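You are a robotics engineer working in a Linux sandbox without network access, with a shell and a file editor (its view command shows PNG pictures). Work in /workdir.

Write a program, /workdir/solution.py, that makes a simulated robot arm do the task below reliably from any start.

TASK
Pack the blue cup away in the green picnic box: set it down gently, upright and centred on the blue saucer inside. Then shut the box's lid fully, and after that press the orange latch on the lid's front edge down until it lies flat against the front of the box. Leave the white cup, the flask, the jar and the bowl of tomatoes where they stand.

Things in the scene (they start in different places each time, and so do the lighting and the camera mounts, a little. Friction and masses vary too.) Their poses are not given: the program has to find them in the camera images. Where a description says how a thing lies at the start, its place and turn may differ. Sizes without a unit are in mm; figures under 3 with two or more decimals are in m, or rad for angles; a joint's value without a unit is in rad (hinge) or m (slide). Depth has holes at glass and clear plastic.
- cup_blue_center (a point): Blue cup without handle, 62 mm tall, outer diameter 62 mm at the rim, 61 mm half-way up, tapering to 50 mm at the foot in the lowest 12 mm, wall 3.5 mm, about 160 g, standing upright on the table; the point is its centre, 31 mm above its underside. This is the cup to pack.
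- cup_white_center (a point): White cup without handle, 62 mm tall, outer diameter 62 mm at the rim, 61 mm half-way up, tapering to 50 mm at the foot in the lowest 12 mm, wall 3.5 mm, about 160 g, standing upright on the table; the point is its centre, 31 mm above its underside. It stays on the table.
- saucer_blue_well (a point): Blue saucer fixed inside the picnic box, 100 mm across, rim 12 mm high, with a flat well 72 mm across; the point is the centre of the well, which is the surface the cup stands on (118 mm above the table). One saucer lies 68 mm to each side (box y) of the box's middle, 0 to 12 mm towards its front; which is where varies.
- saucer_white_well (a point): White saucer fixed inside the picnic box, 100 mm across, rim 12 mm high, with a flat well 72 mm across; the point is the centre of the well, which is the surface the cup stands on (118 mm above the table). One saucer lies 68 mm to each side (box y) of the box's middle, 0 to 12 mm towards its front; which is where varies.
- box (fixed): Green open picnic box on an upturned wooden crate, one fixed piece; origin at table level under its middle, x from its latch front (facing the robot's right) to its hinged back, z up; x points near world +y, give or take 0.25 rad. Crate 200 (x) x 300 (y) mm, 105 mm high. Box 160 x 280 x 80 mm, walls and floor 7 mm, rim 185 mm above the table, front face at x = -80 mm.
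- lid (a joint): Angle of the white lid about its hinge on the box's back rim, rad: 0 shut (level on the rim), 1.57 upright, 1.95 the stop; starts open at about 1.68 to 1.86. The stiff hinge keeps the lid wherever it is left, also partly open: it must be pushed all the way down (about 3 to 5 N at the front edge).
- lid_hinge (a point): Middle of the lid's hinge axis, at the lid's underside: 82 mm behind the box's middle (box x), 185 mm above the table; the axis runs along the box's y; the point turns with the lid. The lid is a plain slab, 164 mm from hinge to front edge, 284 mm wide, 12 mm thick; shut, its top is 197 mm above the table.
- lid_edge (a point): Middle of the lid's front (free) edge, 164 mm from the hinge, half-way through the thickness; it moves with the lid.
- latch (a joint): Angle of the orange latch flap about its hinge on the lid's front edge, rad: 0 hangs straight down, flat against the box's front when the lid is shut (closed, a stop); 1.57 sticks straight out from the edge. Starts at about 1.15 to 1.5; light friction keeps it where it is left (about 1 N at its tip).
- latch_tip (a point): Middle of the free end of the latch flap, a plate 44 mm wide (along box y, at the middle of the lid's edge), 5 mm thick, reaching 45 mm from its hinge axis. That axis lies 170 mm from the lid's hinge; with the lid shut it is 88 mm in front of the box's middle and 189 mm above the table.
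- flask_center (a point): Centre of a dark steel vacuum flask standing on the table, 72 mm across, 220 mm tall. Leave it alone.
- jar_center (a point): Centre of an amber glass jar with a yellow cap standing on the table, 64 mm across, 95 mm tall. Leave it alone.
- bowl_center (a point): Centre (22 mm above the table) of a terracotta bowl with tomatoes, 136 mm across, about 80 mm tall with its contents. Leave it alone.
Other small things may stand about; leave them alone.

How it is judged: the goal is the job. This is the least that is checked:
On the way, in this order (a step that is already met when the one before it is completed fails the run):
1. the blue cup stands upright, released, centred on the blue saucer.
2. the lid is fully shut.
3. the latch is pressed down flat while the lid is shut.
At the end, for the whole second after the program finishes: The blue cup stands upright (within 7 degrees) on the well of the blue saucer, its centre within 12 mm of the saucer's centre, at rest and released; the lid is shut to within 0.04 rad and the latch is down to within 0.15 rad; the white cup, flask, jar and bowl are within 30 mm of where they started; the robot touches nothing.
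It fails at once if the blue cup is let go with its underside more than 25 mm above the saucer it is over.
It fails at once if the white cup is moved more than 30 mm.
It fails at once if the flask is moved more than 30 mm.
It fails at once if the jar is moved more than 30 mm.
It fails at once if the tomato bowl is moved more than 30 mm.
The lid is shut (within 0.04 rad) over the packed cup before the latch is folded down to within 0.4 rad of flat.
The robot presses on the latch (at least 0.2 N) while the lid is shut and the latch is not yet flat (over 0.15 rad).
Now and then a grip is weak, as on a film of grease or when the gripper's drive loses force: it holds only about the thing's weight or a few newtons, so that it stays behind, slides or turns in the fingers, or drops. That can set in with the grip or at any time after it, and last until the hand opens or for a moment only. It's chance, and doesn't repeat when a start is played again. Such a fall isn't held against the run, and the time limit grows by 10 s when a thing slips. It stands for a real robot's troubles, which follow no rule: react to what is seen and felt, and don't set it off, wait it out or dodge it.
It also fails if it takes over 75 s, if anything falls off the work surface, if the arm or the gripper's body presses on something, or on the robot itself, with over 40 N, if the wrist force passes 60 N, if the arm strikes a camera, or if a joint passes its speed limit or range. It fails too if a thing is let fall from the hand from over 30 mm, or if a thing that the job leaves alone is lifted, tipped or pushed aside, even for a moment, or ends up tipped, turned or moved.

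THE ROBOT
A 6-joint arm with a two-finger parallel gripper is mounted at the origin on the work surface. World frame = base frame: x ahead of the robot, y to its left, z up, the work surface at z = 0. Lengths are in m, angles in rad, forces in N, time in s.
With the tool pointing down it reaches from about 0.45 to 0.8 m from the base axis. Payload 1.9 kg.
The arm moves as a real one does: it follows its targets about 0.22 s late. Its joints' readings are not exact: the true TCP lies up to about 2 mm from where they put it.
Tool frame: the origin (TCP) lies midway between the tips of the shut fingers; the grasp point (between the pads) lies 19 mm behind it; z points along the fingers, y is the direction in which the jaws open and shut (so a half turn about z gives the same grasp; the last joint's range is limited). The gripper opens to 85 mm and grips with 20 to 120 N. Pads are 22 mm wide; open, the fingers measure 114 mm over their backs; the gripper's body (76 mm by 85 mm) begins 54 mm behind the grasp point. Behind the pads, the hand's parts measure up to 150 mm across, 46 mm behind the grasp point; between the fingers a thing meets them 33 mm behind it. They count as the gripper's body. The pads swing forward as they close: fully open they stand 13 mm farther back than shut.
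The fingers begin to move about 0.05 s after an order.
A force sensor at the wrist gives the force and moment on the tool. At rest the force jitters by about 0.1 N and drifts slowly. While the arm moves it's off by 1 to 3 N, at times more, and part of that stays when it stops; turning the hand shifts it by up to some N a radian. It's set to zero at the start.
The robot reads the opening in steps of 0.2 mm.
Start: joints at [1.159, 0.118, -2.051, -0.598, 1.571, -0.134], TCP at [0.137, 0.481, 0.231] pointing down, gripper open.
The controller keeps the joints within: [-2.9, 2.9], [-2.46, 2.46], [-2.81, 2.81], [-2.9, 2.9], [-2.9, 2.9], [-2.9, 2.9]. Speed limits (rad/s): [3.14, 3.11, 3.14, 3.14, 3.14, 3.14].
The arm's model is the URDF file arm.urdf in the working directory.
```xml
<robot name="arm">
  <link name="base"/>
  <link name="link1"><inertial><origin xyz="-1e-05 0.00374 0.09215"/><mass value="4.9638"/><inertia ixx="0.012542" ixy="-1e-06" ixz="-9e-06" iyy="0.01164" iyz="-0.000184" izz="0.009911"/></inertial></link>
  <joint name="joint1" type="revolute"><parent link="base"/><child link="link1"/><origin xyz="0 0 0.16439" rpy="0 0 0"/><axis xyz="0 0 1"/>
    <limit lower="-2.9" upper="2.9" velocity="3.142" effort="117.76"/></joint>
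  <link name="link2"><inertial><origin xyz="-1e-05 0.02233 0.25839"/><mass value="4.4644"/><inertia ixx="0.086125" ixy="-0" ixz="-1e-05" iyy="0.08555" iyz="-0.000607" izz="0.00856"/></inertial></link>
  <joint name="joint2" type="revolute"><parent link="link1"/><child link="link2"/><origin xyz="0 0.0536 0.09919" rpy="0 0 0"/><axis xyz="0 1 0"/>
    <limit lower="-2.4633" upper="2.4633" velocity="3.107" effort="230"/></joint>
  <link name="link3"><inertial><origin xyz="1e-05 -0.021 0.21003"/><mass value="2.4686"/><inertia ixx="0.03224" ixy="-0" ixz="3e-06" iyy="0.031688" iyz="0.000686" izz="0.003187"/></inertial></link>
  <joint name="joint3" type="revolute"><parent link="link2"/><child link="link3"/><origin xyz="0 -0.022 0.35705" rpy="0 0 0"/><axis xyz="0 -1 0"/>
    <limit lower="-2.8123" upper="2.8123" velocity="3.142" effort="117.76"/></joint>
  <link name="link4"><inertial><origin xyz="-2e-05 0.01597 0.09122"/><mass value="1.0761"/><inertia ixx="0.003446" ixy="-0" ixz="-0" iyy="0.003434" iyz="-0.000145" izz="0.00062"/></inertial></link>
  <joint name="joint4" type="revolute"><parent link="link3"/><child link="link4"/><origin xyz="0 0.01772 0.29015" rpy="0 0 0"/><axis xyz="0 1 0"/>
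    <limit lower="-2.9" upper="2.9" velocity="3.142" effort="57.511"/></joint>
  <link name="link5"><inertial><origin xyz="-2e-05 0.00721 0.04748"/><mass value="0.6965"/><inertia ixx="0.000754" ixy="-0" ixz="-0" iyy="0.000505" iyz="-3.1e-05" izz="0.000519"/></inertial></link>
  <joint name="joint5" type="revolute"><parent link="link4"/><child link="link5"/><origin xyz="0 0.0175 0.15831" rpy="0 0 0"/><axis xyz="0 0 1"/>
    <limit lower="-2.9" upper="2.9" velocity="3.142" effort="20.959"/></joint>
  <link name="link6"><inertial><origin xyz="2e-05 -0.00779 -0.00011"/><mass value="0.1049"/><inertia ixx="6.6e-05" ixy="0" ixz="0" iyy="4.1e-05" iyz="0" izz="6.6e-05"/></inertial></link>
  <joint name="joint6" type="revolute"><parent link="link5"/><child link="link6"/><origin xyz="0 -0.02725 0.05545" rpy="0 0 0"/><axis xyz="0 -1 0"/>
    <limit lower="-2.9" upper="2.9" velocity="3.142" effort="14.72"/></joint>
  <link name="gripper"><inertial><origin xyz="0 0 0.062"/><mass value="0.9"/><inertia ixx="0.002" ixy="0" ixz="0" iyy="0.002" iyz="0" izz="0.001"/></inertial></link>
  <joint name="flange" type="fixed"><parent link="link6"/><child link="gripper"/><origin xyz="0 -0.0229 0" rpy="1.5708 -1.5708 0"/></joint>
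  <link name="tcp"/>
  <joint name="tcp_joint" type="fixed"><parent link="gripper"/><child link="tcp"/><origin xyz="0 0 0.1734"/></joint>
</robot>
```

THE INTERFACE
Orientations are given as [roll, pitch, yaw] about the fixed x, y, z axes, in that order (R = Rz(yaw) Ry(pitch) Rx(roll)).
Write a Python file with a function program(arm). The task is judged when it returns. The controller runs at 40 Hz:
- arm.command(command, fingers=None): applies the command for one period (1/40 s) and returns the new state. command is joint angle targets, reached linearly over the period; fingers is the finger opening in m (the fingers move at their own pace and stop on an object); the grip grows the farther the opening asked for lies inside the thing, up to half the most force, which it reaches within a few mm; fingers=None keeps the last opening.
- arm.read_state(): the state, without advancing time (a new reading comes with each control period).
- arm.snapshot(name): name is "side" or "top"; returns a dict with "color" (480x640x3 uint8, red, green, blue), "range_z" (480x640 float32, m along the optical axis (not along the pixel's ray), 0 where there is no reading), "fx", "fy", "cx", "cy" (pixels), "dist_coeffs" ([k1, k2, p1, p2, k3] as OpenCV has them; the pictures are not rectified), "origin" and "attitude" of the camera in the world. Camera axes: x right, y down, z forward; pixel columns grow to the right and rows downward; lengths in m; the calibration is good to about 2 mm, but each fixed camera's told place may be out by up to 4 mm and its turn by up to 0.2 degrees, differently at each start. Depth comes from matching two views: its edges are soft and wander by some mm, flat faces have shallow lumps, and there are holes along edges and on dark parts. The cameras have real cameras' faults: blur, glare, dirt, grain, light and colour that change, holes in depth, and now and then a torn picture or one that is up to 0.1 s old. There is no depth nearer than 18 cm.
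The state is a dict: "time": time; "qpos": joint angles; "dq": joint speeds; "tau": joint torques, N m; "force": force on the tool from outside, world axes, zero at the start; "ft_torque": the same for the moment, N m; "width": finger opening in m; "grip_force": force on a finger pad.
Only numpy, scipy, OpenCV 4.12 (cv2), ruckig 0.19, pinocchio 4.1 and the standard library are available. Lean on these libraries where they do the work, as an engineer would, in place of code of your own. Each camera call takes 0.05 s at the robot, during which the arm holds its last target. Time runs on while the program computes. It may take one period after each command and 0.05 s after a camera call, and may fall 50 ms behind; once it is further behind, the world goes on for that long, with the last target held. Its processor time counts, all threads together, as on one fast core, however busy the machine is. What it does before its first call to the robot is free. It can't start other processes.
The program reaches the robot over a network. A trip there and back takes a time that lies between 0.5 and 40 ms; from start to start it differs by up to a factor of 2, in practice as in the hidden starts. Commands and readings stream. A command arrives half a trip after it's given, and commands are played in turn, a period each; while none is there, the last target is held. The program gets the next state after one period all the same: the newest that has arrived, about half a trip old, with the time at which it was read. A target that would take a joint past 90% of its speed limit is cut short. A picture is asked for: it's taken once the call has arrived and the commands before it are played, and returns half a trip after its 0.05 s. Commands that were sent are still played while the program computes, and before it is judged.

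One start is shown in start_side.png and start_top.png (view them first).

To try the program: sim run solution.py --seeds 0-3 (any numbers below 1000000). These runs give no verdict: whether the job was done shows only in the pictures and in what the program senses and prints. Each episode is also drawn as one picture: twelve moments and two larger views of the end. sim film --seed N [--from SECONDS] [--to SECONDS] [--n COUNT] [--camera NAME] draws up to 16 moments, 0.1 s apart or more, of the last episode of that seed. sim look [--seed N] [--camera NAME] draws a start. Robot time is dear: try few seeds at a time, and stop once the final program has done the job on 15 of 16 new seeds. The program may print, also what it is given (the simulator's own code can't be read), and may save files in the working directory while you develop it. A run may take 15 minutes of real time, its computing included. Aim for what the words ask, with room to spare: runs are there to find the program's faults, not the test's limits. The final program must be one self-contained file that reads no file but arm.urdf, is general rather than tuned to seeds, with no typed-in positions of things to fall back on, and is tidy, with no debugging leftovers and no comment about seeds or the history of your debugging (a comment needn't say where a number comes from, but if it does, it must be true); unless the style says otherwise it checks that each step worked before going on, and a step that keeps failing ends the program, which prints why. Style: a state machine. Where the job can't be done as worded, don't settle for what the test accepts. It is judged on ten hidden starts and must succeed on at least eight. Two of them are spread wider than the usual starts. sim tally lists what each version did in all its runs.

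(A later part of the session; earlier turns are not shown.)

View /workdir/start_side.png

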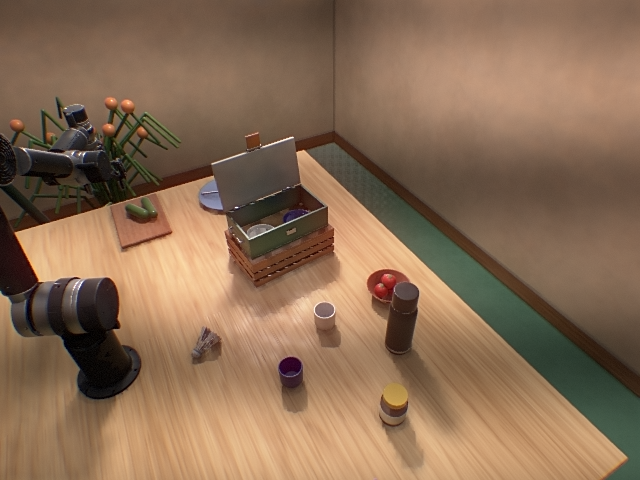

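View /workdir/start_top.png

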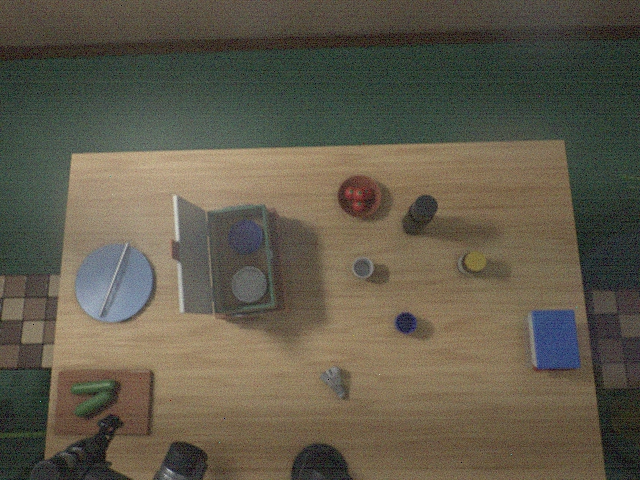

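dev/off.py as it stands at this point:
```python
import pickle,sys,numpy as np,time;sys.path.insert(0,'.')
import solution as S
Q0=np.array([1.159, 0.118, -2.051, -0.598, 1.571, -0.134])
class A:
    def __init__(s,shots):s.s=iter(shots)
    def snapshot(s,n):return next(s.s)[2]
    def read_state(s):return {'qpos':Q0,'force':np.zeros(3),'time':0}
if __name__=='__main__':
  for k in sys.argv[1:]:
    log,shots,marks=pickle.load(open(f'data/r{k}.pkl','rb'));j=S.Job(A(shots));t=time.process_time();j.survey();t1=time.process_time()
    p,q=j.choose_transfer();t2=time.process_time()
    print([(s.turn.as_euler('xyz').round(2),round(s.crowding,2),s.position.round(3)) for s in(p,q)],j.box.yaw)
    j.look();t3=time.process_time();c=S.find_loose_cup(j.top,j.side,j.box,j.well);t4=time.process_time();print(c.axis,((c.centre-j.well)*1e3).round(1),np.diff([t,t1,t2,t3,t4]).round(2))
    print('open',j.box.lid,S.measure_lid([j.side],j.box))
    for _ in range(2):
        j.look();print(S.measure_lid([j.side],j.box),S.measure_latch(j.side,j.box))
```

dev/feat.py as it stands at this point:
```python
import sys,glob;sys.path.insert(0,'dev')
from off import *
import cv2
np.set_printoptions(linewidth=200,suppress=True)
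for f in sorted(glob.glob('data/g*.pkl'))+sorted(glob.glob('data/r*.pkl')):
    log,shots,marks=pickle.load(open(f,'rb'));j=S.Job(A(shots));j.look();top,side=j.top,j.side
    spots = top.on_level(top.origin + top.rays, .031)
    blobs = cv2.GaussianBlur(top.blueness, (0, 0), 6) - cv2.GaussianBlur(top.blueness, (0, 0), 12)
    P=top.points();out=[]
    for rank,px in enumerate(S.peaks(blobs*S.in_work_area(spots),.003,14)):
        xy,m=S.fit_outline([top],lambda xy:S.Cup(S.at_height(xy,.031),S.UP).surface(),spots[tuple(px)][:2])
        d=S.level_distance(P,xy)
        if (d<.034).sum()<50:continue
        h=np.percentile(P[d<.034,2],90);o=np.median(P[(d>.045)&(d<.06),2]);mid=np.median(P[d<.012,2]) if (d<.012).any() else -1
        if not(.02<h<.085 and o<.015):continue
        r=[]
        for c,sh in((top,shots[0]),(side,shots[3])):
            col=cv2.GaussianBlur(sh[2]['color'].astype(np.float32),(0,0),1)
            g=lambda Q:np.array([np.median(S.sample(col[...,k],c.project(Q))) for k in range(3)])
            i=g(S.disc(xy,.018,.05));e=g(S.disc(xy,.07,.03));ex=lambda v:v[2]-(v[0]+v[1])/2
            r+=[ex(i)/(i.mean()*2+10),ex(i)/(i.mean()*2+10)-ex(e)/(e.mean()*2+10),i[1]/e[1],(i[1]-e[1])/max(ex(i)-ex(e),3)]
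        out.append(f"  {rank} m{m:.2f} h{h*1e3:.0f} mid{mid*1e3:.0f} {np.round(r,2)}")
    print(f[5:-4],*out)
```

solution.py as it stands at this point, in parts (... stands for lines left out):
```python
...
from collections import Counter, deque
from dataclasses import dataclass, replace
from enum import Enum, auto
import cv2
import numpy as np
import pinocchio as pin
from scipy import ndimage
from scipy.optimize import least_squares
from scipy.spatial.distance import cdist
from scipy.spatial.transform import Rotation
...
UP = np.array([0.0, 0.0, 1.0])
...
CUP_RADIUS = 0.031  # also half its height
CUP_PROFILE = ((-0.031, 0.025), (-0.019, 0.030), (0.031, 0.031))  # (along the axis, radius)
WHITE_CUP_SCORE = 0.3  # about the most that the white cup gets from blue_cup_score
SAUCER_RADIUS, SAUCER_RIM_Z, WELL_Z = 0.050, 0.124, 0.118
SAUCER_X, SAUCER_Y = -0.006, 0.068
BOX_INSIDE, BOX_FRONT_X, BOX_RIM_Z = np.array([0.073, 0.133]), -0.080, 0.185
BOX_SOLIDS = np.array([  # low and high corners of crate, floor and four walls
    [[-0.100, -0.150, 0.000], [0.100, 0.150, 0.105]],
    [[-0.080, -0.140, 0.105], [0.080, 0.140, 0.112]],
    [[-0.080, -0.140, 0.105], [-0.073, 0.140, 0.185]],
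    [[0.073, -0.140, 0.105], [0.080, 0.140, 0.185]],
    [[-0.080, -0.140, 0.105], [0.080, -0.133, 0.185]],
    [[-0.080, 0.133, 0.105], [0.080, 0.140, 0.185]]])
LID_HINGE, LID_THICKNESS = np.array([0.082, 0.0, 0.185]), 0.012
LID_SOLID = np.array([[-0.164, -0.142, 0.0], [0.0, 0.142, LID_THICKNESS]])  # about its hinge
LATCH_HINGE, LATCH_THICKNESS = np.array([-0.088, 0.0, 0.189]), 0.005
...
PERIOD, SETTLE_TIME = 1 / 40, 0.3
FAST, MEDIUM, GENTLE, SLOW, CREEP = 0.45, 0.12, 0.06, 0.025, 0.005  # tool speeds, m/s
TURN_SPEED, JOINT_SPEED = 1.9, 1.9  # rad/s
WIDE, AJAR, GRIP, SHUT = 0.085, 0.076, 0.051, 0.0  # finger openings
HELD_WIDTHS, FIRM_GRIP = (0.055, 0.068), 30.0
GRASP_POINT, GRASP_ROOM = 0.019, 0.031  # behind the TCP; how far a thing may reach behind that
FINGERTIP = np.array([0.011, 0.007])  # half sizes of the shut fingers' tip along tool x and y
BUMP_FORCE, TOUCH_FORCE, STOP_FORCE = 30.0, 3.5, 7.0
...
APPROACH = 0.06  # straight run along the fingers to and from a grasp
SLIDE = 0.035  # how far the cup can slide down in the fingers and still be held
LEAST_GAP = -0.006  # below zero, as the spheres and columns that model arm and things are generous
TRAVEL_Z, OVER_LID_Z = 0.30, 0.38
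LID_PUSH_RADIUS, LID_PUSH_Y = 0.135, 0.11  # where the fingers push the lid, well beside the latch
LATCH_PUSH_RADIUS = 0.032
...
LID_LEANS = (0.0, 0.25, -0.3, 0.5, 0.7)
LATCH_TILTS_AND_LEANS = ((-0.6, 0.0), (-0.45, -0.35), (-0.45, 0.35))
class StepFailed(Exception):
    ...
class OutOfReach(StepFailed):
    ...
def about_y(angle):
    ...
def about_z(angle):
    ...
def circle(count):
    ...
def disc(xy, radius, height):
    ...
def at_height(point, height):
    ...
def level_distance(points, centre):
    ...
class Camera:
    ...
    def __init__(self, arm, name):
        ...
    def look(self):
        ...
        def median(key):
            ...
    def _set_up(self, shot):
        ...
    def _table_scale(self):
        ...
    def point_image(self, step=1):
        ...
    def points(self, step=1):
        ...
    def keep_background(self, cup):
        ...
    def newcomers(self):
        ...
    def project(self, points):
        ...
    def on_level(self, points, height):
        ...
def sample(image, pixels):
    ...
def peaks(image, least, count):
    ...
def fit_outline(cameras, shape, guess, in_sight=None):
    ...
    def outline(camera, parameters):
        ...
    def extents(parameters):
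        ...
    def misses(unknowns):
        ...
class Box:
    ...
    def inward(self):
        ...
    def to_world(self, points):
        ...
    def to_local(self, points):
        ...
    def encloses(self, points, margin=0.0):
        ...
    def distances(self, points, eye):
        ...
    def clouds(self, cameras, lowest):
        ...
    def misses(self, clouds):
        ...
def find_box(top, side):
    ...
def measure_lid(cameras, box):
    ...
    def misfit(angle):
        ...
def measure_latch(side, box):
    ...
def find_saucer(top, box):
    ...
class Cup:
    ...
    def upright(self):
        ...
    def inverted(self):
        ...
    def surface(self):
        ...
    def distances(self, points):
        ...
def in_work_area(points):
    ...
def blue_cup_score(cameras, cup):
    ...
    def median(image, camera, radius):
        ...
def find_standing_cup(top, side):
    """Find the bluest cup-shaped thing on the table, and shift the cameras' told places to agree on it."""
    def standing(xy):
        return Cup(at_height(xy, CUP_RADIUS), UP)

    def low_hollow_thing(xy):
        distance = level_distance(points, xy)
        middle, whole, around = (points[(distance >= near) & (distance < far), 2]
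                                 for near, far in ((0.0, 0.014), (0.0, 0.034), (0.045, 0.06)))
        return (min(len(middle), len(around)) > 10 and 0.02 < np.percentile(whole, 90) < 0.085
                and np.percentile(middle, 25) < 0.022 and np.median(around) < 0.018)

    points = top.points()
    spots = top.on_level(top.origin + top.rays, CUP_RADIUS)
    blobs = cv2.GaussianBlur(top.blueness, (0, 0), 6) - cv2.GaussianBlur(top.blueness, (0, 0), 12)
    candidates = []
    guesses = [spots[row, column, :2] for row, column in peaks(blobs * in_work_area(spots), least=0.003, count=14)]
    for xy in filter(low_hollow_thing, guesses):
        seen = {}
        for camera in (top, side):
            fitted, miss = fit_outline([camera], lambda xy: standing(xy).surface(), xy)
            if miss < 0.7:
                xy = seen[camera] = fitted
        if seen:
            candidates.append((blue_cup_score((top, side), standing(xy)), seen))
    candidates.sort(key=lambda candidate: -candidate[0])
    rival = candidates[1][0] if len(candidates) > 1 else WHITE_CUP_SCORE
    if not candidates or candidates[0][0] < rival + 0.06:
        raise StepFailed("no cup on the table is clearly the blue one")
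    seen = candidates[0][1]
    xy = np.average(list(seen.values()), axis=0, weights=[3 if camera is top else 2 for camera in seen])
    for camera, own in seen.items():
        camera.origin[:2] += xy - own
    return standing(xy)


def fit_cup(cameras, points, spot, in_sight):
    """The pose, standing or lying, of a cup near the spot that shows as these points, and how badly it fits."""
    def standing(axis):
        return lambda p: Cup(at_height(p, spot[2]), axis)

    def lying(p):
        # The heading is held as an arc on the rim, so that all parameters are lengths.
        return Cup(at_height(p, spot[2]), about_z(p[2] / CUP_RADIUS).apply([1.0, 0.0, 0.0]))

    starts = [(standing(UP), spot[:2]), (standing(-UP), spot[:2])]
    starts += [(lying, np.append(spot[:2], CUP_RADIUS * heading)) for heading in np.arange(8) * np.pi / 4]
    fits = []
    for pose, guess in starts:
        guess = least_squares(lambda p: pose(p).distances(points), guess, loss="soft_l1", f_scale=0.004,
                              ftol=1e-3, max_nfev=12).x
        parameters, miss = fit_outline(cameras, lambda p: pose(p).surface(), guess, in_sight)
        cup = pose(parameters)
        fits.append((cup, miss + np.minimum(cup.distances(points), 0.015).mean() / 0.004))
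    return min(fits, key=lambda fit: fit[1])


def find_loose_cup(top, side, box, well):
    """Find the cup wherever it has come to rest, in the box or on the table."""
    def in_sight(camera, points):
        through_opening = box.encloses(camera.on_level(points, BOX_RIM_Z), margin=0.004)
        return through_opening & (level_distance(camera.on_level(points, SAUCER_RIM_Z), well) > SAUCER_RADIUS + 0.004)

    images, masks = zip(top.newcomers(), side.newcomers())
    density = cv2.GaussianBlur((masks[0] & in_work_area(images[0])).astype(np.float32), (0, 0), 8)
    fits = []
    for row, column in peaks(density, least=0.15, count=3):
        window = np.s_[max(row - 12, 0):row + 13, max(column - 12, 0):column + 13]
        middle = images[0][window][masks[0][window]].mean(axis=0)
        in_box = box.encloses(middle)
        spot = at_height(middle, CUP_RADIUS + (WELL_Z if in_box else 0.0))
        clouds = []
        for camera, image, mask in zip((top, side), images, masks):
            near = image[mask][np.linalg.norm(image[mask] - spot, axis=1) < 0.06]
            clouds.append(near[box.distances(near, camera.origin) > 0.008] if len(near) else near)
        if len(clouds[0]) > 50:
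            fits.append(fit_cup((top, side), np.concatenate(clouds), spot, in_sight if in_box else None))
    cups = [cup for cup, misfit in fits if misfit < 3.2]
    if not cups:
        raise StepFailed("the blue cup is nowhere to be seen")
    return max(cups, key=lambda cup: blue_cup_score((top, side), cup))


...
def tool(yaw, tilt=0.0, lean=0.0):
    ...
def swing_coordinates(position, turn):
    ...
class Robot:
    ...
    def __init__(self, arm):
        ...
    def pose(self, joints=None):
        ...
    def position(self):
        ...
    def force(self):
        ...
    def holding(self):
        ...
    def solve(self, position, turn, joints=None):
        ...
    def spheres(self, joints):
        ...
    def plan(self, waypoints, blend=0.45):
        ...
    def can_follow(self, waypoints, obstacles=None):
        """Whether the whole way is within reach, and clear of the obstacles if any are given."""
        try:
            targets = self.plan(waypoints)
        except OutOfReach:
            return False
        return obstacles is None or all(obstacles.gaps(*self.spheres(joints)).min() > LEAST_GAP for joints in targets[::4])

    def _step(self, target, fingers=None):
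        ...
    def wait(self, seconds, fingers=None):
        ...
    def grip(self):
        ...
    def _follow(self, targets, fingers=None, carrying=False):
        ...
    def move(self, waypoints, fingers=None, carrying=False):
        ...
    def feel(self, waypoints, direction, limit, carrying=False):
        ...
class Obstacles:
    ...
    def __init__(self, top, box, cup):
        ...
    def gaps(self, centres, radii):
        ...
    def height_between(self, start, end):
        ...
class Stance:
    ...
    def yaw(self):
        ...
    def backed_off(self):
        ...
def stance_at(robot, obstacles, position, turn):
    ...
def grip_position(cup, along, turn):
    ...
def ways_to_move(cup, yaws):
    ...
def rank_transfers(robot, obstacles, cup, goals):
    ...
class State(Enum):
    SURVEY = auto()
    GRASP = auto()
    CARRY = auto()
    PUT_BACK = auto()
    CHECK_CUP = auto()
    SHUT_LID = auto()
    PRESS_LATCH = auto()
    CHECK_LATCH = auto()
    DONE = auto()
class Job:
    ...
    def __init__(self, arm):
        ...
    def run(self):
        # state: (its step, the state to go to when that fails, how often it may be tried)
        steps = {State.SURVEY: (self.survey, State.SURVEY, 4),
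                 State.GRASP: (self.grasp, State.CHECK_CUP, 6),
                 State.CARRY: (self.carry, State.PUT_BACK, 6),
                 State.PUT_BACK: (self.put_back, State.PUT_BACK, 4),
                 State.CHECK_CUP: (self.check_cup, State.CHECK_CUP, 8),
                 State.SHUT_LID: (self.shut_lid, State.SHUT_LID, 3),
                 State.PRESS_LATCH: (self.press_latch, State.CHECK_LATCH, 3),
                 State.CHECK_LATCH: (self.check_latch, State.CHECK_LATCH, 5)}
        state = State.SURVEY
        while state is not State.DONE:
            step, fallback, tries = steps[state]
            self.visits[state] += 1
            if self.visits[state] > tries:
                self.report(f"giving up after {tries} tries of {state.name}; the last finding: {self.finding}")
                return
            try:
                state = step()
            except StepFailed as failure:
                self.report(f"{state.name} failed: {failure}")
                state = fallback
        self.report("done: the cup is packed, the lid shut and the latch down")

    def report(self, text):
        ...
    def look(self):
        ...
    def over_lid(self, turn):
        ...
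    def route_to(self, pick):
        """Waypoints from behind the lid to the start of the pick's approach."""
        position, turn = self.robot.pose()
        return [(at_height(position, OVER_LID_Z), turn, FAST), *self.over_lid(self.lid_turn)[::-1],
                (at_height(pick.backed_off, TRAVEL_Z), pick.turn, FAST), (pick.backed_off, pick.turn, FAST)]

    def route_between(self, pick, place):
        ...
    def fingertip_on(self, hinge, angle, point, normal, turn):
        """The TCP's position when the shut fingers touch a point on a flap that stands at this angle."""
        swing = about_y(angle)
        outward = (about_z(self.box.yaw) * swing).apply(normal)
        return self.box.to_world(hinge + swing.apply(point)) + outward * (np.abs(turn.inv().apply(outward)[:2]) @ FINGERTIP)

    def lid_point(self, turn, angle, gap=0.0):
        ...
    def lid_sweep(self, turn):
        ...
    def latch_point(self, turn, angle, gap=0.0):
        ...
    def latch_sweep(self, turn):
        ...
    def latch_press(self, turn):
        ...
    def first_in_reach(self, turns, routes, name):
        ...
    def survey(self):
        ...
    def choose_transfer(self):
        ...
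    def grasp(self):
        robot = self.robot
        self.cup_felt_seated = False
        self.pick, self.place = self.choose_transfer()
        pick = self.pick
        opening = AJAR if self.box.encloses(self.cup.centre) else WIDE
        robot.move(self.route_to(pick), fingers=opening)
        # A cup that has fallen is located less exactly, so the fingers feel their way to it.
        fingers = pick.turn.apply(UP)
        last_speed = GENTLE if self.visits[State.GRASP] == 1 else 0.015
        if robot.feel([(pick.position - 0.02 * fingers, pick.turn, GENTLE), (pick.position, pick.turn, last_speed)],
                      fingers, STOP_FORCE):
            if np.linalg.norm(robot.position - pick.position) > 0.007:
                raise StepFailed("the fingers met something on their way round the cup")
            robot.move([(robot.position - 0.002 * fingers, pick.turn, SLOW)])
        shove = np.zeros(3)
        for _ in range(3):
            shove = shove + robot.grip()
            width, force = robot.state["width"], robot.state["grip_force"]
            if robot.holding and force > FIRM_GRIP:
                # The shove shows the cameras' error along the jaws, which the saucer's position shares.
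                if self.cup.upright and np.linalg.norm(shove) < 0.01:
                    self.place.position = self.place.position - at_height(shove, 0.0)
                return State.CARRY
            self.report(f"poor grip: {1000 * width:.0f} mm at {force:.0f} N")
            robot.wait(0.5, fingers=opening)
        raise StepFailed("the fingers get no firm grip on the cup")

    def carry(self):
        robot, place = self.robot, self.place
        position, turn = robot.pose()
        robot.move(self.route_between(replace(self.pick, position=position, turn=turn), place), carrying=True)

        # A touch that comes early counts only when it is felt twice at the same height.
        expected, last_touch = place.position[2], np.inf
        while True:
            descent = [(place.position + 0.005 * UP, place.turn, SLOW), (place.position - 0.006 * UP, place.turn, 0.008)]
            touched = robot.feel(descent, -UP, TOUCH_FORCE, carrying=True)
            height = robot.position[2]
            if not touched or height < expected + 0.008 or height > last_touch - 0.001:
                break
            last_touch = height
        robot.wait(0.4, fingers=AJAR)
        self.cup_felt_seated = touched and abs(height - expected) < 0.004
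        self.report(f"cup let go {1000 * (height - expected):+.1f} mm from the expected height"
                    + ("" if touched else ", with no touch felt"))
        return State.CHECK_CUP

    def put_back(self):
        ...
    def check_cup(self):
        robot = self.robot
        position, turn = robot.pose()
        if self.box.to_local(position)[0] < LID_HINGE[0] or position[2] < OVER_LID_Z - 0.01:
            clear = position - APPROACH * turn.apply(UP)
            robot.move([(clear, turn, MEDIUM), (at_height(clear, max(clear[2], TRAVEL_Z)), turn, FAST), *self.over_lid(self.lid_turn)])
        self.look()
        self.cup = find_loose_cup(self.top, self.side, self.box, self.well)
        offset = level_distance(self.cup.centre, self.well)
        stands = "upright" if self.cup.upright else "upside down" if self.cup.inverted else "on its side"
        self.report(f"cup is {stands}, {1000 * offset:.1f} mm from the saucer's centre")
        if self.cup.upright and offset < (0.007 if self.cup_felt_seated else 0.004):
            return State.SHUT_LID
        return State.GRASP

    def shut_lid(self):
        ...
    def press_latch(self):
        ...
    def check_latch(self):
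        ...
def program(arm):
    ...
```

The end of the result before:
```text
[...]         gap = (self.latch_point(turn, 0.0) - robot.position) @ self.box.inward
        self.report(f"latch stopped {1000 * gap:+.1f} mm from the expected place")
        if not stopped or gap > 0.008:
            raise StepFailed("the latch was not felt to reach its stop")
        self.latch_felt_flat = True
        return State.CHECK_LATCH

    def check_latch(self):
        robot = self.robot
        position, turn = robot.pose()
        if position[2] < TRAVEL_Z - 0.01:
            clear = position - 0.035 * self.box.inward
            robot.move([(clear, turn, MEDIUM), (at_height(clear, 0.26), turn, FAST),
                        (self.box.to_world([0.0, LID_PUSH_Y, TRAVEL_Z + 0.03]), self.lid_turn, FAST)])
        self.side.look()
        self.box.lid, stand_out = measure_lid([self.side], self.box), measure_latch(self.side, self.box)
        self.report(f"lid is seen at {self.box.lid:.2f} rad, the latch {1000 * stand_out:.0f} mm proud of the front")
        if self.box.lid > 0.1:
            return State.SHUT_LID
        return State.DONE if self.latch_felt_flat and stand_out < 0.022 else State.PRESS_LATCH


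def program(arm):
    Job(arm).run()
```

```bash
cd /workdir; python3 - <<'E'
exec(open('dev/ed.py').read())
rep('''        return obstacles is None or all(obstacles.gaps(*self.spheres(joints)).min() > LEAST_GAP for joints in targets[::4])
''','''        return obstacles is None or all(obstacles.gaps(*self.spheres(joints)).min() > LEAST_GAP
                                        for joints in targets[::4])
''')
rep('''        return self.box.to_world(hinge + swing.apply(point)) + outward * (np.abs(turn.inv().apply(outward)[:2]) @ FINGERTIP)
''','''        corner = np.abs(turn.inv().apply(outward)[:2]) @ FINGERTIP
        return self.box.to_world(hinge + swing.apply(point)) + corner * outward
''')
rep('''        while True:
            descent = [(place.position + 0.005 * UP, place.turn, SLOW), (place.position - 0.006 * UP, place.turn, 0.008)]
''','''        descent = [(place.position + 0.005 * UP, place.turn, SLOW), (place.position - 0.006 * UP, place.turn, 0.008)]
        while True:
''')
rep('''turn, FAST), *self.over_lid(self.lid_turn)])''','''turn, FAST),
                        *self.over_lid(self.lid_turn)])''')
rep("        state = State.SURVEY\n","        state, failures = State.SURVEY, {}\n")
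rep("{state.name}; the last finding: {self.finding}","{state.name}: {failures.get(state, self.finding)}")
rep("                state = fallback\n","                failures[state], state = failure, fallback\n")
rep("        fingers = pick.turn.apply(UP)\n","        forward = pick.turn.apply(UP)\n")
rep("0.02 * fingers","0.02 * forward");rep("      fingers, STOP_FORCE","      forward, STOP_FORCE");rep("0.002 * fingers","0.002 * forward")
rep('''    candidates = []
    guesses''','''    guesses''');rep("    for xy in filter(low_hollow","    candidates = []\n    for xy in filter(low_hollow")
save()
E
awk 'length>120' solution.py
cat > dev/mg.py <<'E'
import sys,glob;sys.path.insert(0,'dev')
from off import *
import io,contextlib,re
src=open('solution.py').read().replace("    return min(fits, key=lambda fit: fit[1])","    print('  n',len(points),[(c.axis.round(1).tolist(),round(float(m),2)) for c,m in sorted(fits,key=lambda f:f[1])[:1]],'other kind',min(round(float(m),2) for c,m in fits if c.axis@min(fits,key=lambda f:f[1])[0].axis<.8));return min(fits, key=lambda fit: fit[1])").replace("        if len(clouds[0]) > 50:","        print('  dens',density[row,column].round(2),len(clouds[0]),end='')\n        if len(clouds[0]) > 50:")
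exec(src,S.__dict__)
for f in sorted(glob.glob('data/r*.pkl')):
    log,shots,marks=pickle.load(open(f,'rb'));j=S.Job(A(shots))
    with contextlib.redirect_stdout(io.StringIO()):j.survey()
    print(f[5:],end='');j.look();S.find_loose_cup(j.top,j.side,j.box,j.well)
o=[]
for f in sorted(glob.glob('data/[gr]*.pkl')):
    log,shots,marks=pickle.load(open(f,'rb'));j=S.Job(A(shots));j.look();c=S.find_standing_cup(j.top,j.side);P=j.top.points();d=S.level_distance(P,c.centre);o.append(((d<.014).sum().item(),(d<.034).sum().item(),round(np.percentile(P[d<.014,2],25)*1e3)))
print(sorted(o))
E
python3 dev/mg.py
```

```text
r34492.pkl  dens 0.45 372  n 660 [([0.0, 0.0, 1.0], 1.87)] other kind 2.14
r34826.pkl  dens 0.43 317  n 604 [([0.0, 0.0, 1.0], 1.86)] other kind 2.14
r35290.pkl  dens 0.7 515  n 921 [([0.3, 0.9, 0.0], 1.4)] other kind 1.62
r35463.pkl  dens 0.48 381  n 584 [([0.0, 0.0, 1.0], 1.83)] other kind 1.9
r35568.pkl  dens 0.69 486  n 862 [([-0.6, -0.8, 0.0], 1.59)] other kind 1.95
r35653.pkl  dens 0.42 406  n 729 [([0.0, 0.0, 1.0], 1.66)] other kind 1.97
r35729.pkl  dens 0.39 361  n 721 [([0.0, 0.0, 1.0], 1.72)] other kind 1.95
r35896.pkl  dens 0.74 533  n 1066 [([0.1, 1.0, 0.0], 1.36)] other kind 1.63
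r36722.pkl  dens 0.65 434  n 1027 [([-0.8, 0.6, 0.0], 1.41)] other kind 1.73
r37056.pkl  dens 0.37 318  n 653 [([0.0, 0.0, 1.0], 1.78)] other kind 1.89
r37803.pkl  dens 0.68 465  n 906 [([-0.0, -0.0, -1.0], 1.49)] other kind 1.79
r37858.pkl  dens 0.71 516  n 1096 [([-0.4, -0.9, 0.0], 1.26)] other kind 1.69
r38090.pkl  dens 0.78 621  n 1094 [([0.9, 0.5, 0.0], 1.37)] other kind 1.69
r38323.pkl  dens 0.38 319  n 802 [([0.0, 0.0, 1.0], 1.62)] other kind 1.87
r38458.pkl  dens 0.37 312  n 750 [([0.0, 0.0, 1.0], 1.59)] other kind 1.81
r38574.pkl  dens 0.71 525  n 749 [([-0.9, 0.3, 0.0], 1.26)] other kind 1.46
[(49, 331, 6), (49, 418, 7), (53, 370, -1), (53, 394, 8), (53, 463, 8), (54, 387, 4), (54, 435, 6), (55, 398, 0), (55, 407, 5), (56, 421, 5), (57, 433, 3), (58, 414, 4), (59, 329, 4), (59, 358, 4), (59, 387, 2), (60, 392, 2), (60, 429, 0), (61, 390, 6), (61, 420, 4), (62, 368, 3), (62, 403, 4), (62, 421, 2), (62, 437, 4), (63, 370, 4), (63, 380, 6), (63, 382, -1), (63, 382, 4), (63, 411, 4), (63, 427, 8), (64, 378, 3), (64, 388, 2), (65, 368, 2), (65, 379, 4), (65, 390, 5), (65, 421, 3), (66, 391, 3), (66, 421, 8), (67, 363, 3), (67, 392, 5), (68, 354, 3)]
```

```bash
cd /workdir; python3 - <<'E'
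exec(open('dev/ed.py').read())
rep("def fit_cup(cameras, points, spot, in_sight):","def fit_cup(top, side, points, spot, in_sight):")
rep('''    starts = [(standing(UP)''','''    def misfit_in_middle(cup):
        """From above, an upright cup shows its bottom, and any other its highest side."""
        seen = from_above[level_distance(from_above, cup.centre) < 0.014, 2] - cup.centre[2]
        expected = -0.025 if cup.upright else 0.028
        return abs(np.median(seen) - expected) / 0.03 if len(seen) else 0.5

    from_above = top.points()
    from_above = from_above[level_distance(from_above, spot) < 0.06]
    starts = [(standing(UP)''')
rep("fit_outline(cameras, lambda p: pose(p)","fit_outline((top, side), lambda p: pose(p)")
rep("0.015).mean() / 0.004))","0.015).mean() / 0.004 + misfit_in_middle(cup)))")
rep("fit_cup((top, side), np","fit_cup(top, side, np")
rep("misfit < 3.2","misfit < 3.5")
save()
E
python3 dev/mg.py | head -16; awk 'length>120' solution.py; md5sum solution.py
```

```text
r34492.pkl  dens 0.45 372  n 660 [([0.0, 0.0, 1.0], 1.95)] other kind 3.82
r34826.pkl  dens 0.43 317  n 604 [([0.0, 0.0, 1.0], 1.93)] other kind 3.97
r35290.pkl  dens 0.7 515  n 921 [([0.3, 0.9, 0.0], 1.49)] other kind 1.73
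r35463.pkl  dens 0.48 381  n 584 [([0.0, 0.0, 1.0], 1.94)] other kind 3.56
r35568.pkl  dens 0.69 486  n 862 [([-0.6, -0.8, 0.0], 1.67)] other kind 2.02
r35653.pkl  dens 0.42 406  n 729 [([0.0, 0.0, 1.0], 1.75)] other kind 3.67
r35729.pkl  dens 0.39 361  n 721 [([0.0, 0.0, 1.0], 1.78)] other kind 3.69
r35896.pkl  dens 0.74 533  n 1066 [([0.1, 1.0, 0.0], 1.45)] other kind 1.75
r36722.pkl  dens 0.65 434  n 1027 [([-0.8, 0.6, 0.0], 1.52)] other kind 1.83
r37056.pkl  dens 0.37 318  n 653 [([0.0, 0.0, 1.0], 1.8)] other kind 3.67
r37803.pkl  dens 0.68 465  n 906 [([-0.0, -0.0, -1.0], 1.69)] other kind 1.98
r37858.pkl  dens 0.71 516  n 1096 [([-0.4, -0.9, 0.0], 1.26)] other kind 1.7
r38090.pkl  dens 0.78 621  n 1094 [([0.9, 0.5, 0.0], 1.37)] other kind 1.72
r38323.pkl  dens 0.38 319  n 802 [([0.0, 0.0, 1.0], 1.74)] other kind 3.53
r38458.pkl  dens 0.37 312  n 750 [([0.0, 0.0, 1.0], 1.63)] other kind 3.63
r38574.pkl  dens 0.71 525  n 749 [([-0.9, 0.3, 0.0], 1.27)] other kind 1.47
5d978afd3d966ccd435df13271b31c45  solution.py
```

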